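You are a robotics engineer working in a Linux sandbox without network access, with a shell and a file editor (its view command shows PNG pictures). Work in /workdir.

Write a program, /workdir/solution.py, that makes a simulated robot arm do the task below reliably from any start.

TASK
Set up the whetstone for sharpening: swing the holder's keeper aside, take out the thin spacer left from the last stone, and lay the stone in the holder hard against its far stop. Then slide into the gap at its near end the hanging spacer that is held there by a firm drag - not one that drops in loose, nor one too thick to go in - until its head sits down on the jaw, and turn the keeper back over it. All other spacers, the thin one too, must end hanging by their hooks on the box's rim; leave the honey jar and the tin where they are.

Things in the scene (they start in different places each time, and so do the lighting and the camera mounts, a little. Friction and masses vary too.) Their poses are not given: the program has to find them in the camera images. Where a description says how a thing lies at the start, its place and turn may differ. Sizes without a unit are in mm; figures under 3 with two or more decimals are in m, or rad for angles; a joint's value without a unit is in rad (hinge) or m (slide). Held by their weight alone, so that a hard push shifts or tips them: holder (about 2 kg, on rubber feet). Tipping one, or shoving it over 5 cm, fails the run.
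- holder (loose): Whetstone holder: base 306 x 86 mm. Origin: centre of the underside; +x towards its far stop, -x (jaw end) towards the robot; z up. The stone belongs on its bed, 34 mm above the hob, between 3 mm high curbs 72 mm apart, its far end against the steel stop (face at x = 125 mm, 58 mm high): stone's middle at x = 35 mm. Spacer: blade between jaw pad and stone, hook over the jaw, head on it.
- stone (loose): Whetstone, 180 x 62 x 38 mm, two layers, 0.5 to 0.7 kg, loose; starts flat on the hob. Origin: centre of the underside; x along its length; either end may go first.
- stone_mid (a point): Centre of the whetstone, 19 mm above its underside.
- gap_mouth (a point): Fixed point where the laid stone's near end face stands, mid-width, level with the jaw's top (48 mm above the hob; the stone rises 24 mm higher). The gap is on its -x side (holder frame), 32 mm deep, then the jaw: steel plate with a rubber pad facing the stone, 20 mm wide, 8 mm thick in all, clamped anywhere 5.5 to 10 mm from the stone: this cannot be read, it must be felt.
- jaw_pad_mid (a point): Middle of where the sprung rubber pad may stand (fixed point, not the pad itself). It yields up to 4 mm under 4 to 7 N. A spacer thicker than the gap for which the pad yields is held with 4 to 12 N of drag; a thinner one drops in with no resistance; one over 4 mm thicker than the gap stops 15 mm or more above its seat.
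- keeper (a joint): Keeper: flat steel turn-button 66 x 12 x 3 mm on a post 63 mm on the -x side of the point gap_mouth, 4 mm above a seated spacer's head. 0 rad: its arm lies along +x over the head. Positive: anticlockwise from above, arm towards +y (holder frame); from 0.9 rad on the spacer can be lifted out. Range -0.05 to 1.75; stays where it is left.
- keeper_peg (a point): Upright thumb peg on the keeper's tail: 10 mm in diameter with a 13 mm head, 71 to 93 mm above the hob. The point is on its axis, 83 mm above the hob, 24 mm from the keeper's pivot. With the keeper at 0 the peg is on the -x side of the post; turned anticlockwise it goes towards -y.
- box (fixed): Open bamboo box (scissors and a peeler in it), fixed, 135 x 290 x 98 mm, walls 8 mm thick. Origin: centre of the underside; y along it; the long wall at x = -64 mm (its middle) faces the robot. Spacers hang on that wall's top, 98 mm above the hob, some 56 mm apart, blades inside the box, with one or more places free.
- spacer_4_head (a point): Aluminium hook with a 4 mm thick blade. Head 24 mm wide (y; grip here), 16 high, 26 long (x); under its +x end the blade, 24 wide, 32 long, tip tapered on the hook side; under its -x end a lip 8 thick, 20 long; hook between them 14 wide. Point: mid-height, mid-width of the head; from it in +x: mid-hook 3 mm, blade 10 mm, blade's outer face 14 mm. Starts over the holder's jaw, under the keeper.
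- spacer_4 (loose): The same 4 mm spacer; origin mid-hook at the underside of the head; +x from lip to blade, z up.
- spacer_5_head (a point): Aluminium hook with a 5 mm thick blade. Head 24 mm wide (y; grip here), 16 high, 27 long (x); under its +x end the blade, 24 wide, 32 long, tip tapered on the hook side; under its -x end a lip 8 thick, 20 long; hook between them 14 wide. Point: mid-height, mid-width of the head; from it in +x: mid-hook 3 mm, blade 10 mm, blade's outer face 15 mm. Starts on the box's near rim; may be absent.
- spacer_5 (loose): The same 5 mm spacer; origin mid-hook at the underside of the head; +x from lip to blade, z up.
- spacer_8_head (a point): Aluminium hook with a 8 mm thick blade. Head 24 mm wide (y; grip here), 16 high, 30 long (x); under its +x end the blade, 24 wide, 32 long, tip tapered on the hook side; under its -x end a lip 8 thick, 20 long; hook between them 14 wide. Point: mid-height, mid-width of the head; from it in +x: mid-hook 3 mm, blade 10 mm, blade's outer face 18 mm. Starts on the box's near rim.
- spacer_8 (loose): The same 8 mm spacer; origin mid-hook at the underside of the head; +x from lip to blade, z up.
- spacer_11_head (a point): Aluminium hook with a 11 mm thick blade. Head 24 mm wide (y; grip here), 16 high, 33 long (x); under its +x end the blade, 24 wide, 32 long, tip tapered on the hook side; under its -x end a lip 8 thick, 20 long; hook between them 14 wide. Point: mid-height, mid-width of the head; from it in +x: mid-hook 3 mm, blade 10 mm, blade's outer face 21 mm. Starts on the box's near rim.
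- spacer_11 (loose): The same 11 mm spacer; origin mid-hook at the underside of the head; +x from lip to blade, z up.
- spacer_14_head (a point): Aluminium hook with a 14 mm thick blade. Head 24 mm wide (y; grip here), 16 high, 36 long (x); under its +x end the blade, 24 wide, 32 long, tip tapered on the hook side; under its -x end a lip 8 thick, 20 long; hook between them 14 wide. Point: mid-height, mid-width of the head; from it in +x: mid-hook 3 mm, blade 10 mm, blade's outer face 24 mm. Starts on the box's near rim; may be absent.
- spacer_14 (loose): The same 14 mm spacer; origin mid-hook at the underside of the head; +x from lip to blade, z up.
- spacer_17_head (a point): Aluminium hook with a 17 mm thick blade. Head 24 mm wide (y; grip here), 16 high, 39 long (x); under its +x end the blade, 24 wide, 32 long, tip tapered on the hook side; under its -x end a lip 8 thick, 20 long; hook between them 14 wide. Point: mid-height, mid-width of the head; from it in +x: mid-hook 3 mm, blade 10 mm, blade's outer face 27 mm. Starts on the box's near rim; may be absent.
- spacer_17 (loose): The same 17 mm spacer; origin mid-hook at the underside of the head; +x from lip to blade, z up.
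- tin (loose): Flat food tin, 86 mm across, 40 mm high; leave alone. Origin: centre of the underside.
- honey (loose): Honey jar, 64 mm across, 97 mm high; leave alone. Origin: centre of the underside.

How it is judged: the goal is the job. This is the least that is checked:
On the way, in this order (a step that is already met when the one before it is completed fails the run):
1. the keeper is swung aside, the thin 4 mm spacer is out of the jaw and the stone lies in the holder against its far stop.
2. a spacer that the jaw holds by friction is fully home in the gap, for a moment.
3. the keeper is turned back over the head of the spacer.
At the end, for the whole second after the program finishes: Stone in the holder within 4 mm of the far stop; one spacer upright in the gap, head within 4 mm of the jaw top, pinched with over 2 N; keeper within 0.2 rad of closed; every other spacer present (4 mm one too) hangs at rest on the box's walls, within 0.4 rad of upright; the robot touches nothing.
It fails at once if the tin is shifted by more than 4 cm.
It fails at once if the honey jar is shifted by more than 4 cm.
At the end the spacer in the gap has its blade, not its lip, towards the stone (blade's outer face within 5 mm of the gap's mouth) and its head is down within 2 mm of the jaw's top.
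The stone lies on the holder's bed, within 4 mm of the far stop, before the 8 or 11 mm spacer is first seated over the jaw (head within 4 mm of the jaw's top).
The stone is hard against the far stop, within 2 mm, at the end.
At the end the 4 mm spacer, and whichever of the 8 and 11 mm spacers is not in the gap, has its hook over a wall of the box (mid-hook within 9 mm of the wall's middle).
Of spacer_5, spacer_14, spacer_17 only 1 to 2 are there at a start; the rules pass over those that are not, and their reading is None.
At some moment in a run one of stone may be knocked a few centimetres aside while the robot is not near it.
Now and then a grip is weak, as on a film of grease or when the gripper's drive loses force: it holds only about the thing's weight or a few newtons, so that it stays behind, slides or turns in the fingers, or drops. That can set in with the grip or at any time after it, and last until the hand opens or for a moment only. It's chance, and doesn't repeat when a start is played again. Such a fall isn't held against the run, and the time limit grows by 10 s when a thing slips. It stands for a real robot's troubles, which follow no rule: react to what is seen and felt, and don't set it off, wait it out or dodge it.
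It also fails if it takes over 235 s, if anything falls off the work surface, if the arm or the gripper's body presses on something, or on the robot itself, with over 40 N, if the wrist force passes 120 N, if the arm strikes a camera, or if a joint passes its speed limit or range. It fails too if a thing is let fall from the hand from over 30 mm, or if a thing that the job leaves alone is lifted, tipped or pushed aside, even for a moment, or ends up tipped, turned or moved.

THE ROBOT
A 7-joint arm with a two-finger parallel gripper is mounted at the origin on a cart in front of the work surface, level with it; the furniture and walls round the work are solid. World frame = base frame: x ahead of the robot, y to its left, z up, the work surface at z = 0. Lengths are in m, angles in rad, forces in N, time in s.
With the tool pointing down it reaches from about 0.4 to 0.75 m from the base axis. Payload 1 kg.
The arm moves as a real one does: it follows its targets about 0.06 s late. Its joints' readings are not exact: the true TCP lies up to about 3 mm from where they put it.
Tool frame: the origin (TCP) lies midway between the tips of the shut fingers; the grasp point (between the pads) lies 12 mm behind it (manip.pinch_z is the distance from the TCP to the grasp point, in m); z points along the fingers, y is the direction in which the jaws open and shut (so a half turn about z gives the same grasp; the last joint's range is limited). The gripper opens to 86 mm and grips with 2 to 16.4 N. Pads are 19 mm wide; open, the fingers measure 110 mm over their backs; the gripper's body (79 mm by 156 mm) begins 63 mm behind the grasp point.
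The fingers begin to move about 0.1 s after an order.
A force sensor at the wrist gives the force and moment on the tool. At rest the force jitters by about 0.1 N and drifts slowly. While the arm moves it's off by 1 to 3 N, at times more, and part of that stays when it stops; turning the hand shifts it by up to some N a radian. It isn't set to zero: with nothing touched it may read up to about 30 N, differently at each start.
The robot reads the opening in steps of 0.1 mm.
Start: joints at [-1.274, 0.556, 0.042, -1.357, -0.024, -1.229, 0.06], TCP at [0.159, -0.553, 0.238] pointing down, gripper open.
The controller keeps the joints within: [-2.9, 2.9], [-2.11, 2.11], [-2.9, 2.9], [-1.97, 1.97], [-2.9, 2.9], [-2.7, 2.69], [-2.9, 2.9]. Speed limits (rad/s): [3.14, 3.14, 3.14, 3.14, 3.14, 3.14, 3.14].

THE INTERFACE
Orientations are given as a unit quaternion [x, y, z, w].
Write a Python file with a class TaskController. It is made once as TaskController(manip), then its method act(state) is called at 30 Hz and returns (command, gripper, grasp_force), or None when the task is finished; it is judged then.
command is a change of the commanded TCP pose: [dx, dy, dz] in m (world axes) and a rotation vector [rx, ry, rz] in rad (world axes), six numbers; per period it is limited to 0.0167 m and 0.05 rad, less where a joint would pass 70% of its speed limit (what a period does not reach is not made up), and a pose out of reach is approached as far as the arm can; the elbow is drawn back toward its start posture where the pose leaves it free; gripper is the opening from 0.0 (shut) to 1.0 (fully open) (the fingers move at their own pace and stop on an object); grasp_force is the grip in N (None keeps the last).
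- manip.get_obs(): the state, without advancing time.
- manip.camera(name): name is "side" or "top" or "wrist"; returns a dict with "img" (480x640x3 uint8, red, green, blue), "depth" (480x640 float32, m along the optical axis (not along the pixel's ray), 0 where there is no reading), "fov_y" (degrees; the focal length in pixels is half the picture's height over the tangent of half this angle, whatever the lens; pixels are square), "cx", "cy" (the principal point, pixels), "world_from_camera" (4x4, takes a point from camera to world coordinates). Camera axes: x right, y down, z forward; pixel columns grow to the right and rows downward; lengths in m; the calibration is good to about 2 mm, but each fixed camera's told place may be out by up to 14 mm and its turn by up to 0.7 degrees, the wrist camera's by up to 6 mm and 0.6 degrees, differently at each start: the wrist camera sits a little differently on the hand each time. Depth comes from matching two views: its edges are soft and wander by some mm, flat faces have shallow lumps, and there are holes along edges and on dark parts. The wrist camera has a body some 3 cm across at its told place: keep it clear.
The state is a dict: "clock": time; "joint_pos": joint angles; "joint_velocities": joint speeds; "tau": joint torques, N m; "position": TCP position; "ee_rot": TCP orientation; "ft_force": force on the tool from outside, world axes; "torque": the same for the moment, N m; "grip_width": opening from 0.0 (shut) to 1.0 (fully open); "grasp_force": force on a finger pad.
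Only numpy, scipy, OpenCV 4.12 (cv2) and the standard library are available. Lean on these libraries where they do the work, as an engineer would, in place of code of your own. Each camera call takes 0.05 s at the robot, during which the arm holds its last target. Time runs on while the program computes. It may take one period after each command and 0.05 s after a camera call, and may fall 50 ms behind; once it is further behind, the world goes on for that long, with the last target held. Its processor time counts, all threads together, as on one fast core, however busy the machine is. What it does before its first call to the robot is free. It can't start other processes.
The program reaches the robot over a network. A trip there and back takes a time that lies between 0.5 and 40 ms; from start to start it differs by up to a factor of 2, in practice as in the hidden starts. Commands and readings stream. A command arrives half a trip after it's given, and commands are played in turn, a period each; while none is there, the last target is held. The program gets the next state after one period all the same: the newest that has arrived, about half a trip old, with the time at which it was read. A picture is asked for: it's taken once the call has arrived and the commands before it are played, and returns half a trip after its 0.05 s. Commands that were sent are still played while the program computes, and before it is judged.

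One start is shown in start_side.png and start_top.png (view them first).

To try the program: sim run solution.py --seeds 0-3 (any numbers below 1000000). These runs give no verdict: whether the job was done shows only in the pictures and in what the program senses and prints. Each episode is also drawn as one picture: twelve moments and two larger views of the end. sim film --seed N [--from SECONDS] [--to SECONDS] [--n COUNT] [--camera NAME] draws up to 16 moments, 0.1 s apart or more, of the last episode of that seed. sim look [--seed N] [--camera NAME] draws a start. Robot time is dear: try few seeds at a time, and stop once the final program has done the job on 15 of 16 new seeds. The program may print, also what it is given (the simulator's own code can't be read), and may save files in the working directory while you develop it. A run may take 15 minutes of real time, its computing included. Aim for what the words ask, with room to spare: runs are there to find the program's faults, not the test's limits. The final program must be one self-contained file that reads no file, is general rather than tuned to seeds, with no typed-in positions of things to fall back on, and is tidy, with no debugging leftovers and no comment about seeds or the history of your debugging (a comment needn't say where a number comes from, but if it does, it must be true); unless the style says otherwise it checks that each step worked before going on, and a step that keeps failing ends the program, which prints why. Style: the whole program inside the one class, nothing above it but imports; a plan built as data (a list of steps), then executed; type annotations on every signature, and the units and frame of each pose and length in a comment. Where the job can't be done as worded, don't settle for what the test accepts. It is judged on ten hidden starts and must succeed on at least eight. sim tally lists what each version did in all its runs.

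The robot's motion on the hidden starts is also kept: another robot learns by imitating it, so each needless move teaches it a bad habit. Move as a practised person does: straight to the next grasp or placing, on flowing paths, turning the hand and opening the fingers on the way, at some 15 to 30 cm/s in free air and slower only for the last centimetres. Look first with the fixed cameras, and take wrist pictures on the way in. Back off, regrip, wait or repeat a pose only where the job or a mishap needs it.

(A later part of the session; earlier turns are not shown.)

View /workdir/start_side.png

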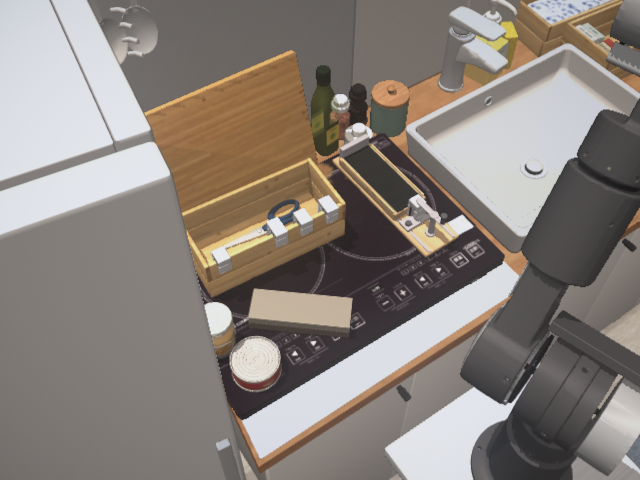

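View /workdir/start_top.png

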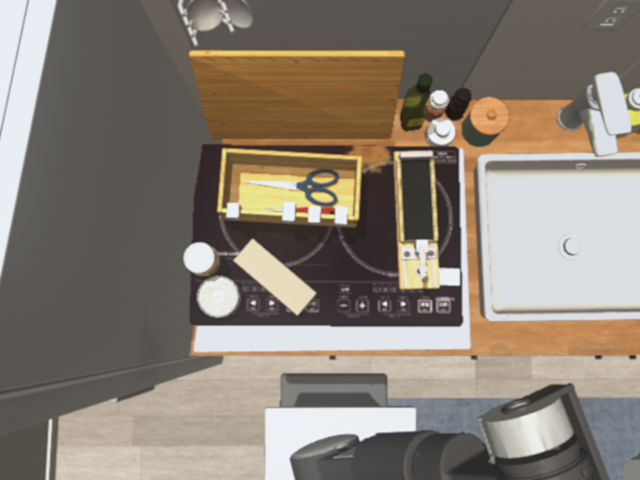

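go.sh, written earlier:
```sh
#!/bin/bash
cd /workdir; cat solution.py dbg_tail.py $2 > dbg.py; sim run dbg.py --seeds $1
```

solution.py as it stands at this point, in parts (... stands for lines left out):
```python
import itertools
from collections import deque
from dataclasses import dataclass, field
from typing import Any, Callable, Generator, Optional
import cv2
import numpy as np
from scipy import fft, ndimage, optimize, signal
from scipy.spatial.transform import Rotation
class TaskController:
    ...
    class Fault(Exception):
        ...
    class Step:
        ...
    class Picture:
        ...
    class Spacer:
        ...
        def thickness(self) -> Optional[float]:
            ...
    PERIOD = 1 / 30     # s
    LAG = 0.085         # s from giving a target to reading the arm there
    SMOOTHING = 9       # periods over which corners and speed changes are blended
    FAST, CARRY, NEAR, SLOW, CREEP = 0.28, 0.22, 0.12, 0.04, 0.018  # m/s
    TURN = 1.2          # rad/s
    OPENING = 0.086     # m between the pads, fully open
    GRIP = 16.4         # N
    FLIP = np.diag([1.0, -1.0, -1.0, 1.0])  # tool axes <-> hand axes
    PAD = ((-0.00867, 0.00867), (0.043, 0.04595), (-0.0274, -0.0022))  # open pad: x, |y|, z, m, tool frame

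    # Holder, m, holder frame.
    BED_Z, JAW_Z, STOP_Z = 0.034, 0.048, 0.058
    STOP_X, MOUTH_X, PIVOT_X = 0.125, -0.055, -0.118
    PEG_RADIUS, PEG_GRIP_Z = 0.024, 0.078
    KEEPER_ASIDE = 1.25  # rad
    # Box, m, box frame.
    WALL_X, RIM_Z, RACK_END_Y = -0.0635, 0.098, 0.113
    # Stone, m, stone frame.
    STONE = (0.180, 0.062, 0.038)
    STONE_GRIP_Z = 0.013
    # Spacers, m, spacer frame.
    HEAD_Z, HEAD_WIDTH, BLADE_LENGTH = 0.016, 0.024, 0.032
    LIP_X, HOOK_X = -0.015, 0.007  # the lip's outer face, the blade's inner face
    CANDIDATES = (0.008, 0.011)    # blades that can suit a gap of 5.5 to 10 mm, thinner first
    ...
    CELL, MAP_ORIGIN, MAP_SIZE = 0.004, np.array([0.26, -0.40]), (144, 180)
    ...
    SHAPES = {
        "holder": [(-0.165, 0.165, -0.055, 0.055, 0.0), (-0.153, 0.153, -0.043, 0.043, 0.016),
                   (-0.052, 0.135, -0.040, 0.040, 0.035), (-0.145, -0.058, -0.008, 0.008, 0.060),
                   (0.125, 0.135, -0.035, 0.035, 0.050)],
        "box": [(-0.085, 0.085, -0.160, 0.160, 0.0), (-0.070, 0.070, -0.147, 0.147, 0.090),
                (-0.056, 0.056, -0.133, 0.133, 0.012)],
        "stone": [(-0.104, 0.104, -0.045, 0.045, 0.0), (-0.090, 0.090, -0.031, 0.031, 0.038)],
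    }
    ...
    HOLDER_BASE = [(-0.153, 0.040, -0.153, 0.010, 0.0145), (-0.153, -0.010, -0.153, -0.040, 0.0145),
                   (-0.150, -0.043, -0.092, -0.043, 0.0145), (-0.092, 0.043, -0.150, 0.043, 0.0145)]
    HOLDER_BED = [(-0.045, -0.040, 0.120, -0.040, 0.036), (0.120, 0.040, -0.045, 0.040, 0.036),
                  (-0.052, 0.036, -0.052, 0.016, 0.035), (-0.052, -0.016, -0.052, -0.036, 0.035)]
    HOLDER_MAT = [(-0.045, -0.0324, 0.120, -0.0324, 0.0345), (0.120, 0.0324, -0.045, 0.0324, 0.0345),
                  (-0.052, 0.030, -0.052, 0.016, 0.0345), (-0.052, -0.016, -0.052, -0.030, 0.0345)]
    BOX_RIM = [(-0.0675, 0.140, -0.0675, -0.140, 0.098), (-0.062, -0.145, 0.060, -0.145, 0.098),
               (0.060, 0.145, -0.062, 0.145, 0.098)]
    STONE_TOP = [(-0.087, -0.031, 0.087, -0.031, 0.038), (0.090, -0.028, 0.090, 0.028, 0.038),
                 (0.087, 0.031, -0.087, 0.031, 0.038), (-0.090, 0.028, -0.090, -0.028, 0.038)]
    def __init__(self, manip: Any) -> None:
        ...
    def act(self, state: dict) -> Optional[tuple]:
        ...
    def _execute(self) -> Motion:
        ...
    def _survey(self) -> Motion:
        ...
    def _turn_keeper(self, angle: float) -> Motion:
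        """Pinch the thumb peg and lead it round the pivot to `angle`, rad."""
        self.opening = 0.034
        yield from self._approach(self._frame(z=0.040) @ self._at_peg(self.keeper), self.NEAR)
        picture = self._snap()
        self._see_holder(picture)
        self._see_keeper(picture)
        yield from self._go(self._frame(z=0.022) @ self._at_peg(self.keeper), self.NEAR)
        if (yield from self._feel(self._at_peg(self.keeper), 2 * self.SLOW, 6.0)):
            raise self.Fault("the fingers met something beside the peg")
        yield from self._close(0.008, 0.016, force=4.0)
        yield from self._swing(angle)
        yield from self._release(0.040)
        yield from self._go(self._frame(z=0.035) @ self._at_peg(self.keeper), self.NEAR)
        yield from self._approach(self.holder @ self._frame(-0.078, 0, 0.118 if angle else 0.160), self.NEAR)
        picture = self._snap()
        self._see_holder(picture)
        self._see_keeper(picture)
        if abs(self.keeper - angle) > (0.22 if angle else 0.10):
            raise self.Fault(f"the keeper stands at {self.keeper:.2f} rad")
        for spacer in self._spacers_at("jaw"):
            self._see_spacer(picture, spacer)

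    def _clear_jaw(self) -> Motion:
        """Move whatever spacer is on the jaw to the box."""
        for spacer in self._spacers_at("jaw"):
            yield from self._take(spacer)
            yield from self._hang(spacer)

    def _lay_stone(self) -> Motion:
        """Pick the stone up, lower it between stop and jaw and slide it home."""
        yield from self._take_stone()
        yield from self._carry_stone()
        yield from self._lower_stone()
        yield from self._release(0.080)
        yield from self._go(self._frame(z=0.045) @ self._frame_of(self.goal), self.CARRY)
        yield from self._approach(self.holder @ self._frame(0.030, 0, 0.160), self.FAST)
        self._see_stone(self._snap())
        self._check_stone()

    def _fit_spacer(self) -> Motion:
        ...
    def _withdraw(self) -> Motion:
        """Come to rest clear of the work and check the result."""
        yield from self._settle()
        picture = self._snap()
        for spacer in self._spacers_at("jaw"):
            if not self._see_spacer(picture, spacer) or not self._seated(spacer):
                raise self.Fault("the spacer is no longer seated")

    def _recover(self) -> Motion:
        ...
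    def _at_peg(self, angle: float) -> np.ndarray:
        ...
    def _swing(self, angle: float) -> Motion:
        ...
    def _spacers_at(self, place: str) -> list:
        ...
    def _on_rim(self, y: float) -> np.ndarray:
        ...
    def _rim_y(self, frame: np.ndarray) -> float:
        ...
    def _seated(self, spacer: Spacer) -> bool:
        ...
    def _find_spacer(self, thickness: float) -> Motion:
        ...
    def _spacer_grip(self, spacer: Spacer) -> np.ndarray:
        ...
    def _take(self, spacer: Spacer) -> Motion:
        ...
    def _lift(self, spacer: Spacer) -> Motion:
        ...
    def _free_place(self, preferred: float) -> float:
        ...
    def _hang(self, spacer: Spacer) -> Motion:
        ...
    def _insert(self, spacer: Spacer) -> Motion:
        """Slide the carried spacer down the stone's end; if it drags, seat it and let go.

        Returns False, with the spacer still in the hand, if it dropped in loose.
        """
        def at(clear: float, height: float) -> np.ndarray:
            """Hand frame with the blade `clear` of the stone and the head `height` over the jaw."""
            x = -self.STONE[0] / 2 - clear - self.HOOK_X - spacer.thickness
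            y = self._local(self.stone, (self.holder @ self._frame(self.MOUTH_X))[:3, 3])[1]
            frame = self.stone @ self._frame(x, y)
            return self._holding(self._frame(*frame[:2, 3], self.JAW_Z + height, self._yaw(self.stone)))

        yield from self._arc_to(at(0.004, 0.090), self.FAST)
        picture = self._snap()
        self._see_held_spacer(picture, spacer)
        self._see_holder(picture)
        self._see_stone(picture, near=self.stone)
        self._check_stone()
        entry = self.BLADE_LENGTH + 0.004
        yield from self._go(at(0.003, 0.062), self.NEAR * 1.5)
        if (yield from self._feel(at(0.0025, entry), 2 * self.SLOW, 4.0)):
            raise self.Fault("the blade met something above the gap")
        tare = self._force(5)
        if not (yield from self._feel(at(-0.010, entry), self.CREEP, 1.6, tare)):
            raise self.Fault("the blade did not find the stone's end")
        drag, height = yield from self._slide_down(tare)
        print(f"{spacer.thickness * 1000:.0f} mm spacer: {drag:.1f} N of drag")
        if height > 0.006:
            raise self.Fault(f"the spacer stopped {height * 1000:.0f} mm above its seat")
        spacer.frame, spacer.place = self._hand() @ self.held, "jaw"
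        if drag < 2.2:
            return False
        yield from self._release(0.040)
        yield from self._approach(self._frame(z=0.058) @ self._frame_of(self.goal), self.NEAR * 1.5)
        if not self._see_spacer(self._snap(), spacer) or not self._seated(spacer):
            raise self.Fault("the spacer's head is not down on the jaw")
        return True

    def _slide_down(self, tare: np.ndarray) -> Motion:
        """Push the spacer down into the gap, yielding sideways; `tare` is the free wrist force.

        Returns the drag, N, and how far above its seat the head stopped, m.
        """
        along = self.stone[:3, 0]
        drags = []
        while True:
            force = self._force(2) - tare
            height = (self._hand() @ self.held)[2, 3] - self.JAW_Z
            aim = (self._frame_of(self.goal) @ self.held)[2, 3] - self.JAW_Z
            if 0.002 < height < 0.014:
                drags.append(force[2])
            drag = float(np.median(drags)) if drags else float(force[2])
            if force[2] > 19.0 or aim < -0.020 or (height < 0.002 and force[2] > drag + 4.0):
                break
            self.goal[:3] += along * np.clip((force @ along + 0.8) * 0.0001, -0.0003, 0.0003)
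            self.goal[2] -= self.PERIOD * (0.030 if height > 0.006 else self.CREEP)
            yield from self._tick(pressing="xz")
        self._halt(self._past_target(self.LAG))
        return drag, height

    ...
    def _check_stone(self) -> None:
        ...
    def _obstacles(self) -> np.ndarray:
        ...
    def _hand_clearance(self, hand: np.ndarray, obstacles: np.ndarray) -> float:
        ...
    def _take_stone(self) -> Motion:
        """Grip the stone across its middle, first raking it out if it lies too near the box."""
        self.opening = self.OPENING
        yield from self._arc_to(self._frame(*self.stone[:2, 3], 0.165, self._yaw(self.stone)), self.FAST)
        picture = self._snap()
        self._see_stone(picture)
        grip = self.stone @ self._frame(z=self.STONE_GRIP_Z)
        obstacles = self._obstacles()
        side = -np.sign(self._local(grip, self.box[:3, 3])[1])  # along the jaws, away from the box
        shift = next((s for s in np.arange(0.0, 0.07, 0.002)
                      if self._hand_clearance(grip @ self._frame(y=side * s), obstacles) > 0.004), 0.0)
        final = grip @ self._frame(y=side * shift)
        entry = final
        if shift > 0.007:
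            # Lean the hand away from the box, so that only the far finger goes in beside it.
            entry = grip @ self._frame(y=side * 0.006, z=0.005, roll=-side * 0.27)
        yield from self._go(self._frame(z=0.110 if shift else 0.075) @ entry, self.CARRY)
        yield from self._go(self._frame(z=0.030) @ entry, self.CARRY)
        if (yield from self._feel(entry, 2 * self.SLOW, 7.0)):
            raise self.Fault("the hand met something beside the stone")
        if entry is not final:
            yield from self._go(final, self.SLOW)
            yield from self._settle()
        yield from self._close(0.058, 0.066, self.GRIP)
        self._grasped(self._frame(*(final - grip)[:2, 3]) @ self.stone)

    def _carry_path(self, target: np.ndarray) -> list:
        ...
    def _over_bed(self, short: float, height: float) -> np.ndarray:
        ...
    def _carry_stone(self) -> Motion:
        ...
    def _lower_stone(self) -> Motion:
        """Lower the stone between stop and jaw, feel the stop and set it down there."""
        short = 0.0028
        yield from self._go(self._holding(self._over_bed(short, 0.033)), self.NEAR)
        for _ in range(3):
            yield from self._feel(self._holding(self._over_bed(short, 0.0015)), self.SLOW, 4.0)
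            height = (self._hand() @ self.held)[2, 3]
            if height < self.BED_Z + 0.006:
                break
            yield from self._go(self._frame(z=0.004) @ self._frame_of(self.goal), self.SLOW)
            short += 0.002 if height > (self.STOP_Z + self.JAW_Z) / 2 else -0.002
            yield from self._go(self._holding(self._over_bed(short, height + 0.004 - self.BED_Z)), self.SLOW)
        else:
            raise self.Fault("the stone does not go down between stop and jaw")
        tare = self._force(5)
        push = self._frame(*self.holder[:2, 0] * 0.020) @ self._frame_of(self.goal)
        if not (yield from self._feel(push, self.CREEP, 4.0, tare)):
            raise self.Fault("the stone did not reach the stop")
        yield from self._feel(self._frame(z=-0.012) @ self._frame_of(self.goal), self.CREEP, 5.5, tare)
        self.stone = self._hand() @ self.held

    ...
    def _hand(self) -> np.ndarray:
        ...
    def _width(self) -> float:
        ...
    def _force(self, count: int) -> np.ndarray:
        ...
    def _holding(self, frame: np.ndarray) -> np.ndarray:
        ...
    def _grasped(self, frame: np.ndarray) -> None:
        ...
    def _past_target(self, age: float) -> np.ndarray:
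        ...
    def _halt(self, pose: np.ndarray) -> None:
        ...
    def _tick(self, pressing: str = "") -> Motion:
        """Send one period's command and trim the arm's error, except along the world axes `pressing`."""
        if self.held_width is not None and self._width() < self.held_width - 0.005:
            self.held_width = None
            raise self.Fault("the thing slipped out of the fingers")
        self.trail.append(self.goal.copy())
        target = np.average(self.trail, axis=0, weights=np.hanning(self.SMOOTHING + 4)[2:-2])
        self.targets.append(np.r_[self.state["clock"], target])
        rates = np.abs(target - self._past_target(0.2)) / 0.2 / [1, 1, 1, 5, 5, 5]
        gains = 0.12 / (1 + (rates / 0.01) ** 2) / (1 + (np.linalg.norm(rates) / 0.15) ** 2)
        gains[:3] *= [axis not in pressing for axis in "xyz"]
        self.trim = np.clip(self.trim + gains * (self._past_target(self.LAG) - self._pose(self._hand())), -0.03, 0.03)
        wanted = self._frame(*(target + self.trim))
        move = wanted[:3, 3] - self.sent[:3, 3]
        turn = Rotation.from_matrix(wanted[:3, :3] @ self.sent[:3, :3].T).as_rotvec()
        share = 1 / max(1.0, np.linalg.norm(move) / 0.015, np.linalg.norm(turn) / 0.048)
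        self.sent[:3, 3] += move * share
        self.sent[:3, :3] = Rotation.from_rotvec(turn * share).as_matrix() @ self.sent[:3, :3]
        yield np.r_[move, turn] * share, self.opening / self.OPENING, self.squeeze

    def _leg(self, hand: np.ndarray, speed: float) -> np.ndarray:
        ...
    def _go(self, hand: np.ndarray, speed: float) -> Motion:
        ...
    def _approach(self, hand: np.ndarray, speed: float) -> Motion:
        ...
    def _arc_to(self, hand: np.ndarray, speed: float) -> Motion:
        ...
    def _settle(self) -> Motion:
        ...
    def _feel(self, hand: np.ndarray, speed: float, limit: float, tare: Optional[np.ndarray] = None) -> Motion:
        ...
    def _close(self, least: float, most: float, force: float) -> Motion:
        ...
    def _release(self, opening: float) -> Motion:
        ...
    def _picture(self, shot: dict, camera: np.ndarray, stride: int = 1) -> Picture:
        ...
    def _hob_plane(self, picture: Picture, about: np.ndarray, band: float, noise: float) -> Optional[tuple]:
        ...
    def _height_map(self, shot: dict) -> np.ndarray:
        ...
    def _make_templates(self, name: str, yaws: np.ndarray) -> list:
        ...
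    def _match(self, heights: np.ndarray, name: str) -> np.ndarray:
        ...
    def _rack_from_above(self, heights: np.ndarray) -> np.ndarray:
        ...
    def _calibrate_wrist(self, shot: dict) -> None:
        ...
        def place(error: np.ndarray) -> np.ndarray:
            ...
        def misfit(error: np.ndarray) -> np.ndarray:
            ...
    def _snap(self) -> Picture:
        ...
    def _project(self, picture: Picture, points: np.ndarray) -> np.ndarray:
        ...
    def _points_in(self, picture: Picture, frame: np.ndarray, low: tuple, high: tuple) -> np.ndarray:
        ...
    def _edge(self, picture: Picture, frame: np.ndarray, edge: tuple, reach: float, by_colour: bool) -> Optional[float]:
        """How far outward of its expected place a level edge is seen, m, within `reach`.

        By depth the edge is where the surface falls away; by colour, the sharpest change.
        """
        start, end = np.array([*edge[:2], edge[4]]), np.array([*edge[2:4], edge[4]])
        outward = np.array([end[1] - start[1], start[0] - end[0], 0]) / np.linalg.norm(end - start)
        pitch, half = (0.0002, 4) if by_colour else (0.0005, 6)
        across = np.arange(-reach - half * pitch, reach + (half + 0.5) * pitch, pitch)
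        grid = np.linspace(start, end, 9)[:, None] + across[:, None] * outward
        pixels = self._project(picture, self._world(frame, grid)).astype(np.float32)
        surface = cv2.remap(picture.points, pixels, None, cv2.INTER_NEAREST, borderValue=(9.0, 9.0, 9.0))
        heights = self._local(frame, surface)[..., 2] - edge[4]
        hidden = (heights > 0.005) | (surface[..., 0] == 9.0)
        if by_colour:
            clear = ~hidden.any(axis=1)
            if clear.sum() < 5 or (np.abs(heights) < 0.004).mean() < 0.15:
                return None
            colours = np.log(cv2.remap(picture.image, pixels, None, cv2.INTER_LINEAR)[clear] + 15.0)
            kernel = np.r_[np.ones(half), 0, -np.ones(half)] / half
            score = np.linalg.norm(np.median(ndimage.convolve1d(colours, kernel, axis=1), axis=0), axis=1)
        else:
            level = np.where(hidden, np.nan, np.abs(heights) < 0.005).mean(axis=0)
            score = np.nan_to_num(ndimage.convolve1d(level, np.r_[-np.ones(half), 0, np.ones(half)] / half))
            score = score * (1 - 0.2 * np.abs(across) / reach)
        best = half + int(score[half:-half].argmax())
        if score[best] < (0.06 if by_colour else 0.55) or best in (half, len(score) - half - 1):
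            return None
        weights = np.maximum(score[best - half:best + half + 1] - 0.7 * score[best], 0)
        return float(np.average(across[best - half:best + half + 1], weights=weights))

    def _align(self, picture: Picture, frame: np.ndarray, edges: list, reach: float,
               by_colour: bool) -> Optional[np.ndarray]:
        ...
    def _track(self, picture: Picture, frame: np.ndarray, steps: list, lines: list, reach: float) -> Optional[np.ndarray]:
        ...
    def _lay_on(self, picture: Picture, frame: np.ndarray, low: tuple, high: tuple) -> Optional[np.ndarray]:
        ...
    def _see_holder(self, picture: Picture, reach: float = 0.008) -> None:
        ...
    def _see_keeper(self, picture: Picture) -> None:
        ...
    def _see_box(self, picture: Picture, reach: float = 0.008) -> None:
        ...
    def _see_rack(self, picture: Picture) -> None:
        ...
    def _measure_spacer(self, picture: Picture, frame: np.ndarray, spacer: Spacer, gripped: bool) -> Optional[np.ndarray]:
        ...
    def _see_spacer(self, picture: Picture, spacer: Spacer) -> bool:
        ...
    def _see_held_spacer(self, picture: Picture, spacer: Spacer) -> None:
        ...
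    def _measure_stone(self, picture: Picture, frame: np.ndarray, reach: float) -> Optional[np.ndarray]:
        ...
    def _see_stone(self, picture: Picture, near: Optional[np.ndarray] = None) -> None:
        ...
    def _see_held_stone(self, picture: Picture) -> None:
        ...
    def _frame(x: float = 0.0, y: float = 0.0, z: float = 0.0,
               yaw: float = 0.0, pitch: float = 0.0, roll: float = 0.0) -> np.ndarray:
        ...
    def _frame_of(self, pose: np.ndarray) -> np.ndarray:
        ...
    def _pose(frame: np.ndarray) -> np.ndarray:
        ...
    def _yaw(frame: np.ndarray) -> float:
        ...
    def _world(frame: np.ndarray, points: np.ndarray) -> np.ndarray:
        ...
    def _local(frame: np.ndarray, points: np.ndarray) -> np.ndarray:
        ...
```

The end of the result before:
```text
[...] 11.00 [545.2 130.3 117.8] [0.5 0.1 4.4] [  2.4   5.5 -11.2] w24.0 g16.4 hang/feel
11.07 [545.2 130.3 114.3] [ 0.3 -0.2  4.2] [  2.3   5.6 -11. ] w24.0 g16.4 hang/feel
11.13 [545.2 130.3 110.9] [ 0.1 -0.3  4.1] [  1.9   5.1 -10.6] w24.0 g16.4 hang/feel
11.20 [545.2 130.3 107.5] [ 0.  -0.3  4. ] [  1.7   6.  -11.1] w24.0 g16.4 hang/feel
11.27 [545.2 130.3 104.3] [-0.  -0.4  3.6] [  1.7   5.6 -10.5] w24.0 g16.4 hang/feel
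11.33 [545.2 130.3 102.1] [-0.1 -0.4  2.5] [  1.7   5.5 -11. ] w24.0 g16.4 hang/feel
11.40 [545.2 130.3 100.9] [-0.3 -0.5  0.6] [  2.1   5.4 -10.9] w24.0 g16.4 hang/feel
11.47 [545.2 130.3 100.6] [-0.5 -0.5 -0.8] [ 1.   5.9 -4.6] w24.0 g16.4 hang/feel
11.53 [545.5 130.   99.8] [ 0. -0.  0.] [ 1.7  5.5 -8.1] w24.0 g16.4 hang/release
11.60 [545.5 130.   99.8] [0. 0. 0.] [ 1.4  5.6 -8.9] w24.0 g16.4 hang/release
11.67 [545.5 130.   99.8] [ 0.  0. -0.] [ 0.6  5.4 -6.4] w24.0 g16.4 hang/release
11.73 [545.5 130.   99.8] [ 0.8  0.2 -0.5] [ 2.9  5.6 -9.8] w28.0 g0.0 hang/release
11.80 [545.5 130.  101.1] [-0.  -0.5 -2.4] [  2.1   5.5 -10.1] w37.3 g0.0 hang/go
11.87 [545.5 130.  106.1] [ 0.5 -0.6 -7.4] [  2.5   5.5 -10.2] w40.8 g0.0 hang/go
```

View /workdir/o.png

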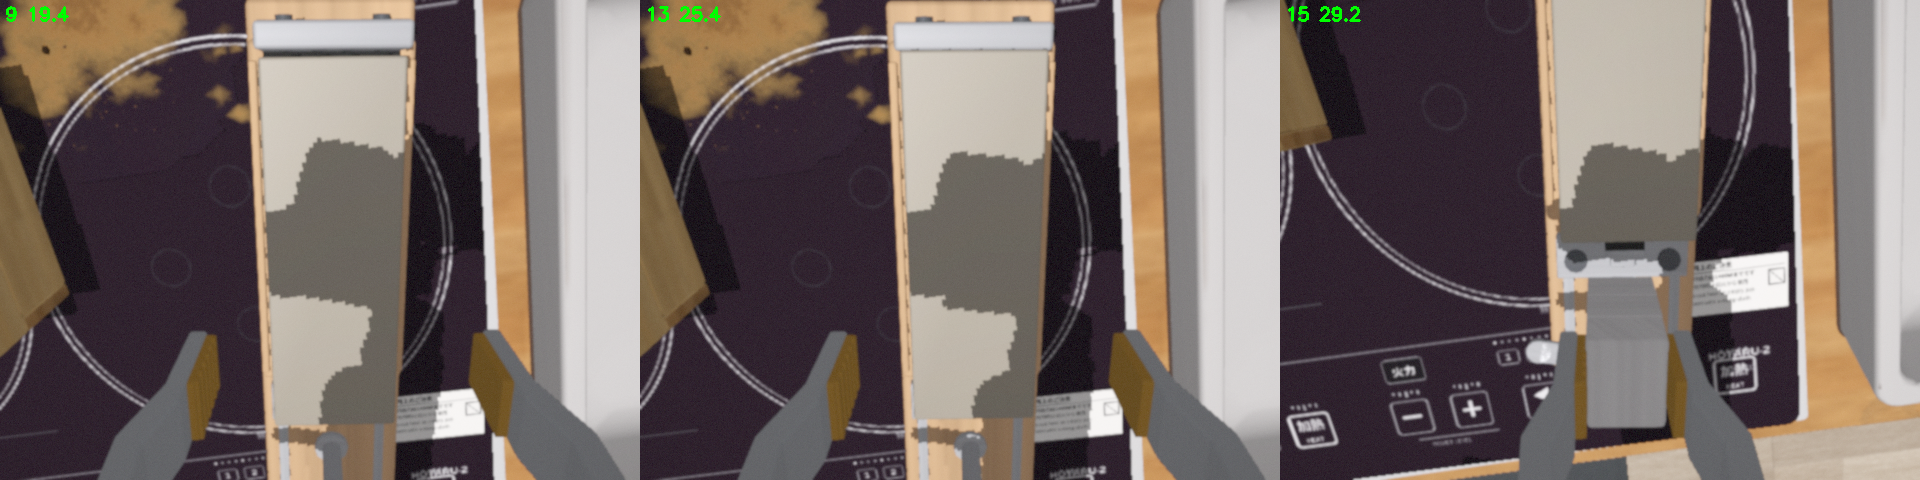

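```bash
cd /workdir; cat > ed.py <<'E'
s=open('/workdir/solution.py').read()
def rep(a,b):
    global s
    assert s.count(a)>=1,a
    s=s.replace(a,b)
def between(a,b,new):
    global s
    i=s.index(a);j=s.index(b,i);s=s[:i]+new+s[j:]
def save(): open('/workdir/solution.py','w').write(s)
E
python3 - <<'E'
from ed import *
rep("(np.linalg.norm(rates) / 0.15) ** 2","(np.linalg.norm(rates) / 0.11) ** 4")
rep("KEEPER_ASIDE = 1.25","KEEPER_ASIDE = 1.2")
rep("> 0.035:\n            lead","> 0.08:\n            lead")
rep('''        yield from self._settle()
        picture = self._snap()
        for spacer in self._spacers_at("jaw"):
            if not self._see_spacer(picture, spacer) or not self._seated(spacer):
                raise self.Fault("the spacer is no longer seated")
''','''        yield from self._settle()
''')
rep('''        for spacer in self._spacers_at("jaw"):
            self._see_spacer(picture, spacer)
''','''        for spacer in self._spacers_at("jaw") if angle else ():
            self._see_spacer(picture, spacer)
''')
rep("self._over_bed(short, 0.0015)","self._over_bed(short, 0.003)")
rep("self.BED_Z + 0.006:","self.BED_Z + 0.008:")
rep("self.CREEP, 4.0, tare","self.CREEP, 3.0, tare")
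rep("self.CREEP, 5.5, tare","self.CREEP, 7.5, tare")
rep('''            self.goal[:3] += along * np.clip((force @ along + 0.8) * 0.0001, -0.0003, 0.0003)
            self.goal[2] -= self.PERIOD * (0.030 if height > 0.006 else self.CREEP)
''','''            lean = 1.0 if height > 0.026 else 0.0  # N against the stone, until the tip is in the gap
            self.trim[:3] += along * np.clip((force @ along + lean) * 0.00018, -0.0008, 0.0008)
            self.goal[2] -= self.PERIOD * np.clip(3 * (height - 0.003), 0.010, 0.028)
''')
rep('''        best = half + int(score[half:-half].argmax())
''','''        best = half + int(score[half:-half].argmax())
        if by_colour:  # the first clear change from the inside, though there be a stronger one beyond
            best = min([best, *signal.find_peaks(score[:-half], height=0.2, prominence=0.08)[0]])
''')
rep("best in (half, len(score) - half - 1)","not half < best < len(score) - half - 1")
save()
E
cat >> dbg_tail.py <<'E'
def _stop(s,p):
    e=s._edge(p,s.holder,(0.136,-0.012,0.136,0.012,0.058),0.003,True)
    return ('stop',e,'short',None if e is None else 0.035+e-rel(s,s.holder,s.stone)[0])
wrap('_see_stone',lambda s,p,*a:(s._pose(s.stone),rel(s,s.holder,s.stone),*_stop(s,p)))
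E
./go.sh 1-6
```

```text
seed 1: ran (34.81 s, 0.06 s of it while the program computed)
  peaks (forces smoothed over 0.04 s; joint_speed as a share of its limit): {'wrist_N': 11.77, 'joint_speed': 0.5}
  printed:
    /workdir/d/r_8356_1789
    8 mm spacer: 5.0 N of drag
    Done after 33.5 s.
seed 2: ran (34.96 s, 0.06 s of it while the program computed)
  peaks (forces smoothed over 0.04 s; joint_speed as a share of its limit): {'wrist_N': 13.47, 'joint_speed': 0.45}
  printed:
    /workdir/d/r_2406_1788
    8 mm spacer: 4.9 N of drag
    Done after 33.6 s.
seed 3: ran (74.82 s, 0.08 s of it while the program computed)
  peaks (forces smoothed over 0.04 s; joint_speed as a share of its limit): {'wrist_N': 9.95, 'joint_speed': 0.39}
  printed:
    /workdir/d/r_28525_1790
    8 mm spacer: 1.1 N of drag
    35.5 s: 'fit the spacer that drags', try 1: the stone is 6.6 mm short of the stop
    43.1 s: 'fit the spacer that drags', try 2: the stone is 7.2 mm short of the stop
    50.7 s: 'fit the spacer that drags', try 3: the stone is 6.9 mm short of the stop
    58.2 s: 'fit the spacer that drags', try 4: the stone is 7.1 mm short of the stop
    65.8 s: 'fit the spacer that drags', try 5: the stone is 7.0 mm short of the stop
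    73.4 s: 'fit the spacer that drags', try 6: the stone is 6.9 mm short of the stop
    Giving up: could not fit the spacer that drags.
seed 4: ran (47.42 s, 0.18 s of it while the program computed)
  peaks (forces smoothed over 0.04 s; joint_speed as a share of its limit): {'wrist_N': 11.41, 'joint_speed': 0.7}
  printed:
    /workdir/d/r_72054_1792
    8 mm spacer: 0.6 N of drag
    30.8 s: 'fit the spacer that drags', try 1: the hook did not go over the wall
    11 mm spacer: 6.9 N of drag
    Done after 46.0 s.
seed 5: ran (33.89 s)
  peaks (forces smoothed over 0.04 s; joint_speed as a share of its limit): {'wrist_N': 12.69, 'joint_speed': 0.39}
  printed:
    /workdir/d/r_12856_1821
    8 mm spacer: 6.7 N of drag
    Done after 32.6 s.
seed 6: stopped at 22.44 s: the arm or the gripper's body pressed on something with over 40 N (arm wrist1 on fridge_c2) (22.44 s)
  peaks (forces smoothed over 0.04 s; joint_speed as a share of its limit): {'wrist_N': 10.59, 'joint_speed': 0.41}
  printed:
    /workdir/d/r_30328_1824
seed 1 drawn, picture: /workdir/pics/film_28_1.png
seed 2 drawn, picture: /workdir/pics/film_28_2.png
seed 3 drawn, picture: /workdir/pics/film_28_3.png
seed 4 drawn, picture: /workdir/pics/film_28_4.png
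seed 5 drawn, picture: /workdir/pics/film_28_5.png
seed 6 drawn, picture: /workdir/pics/film_28_6.png
6 run
```

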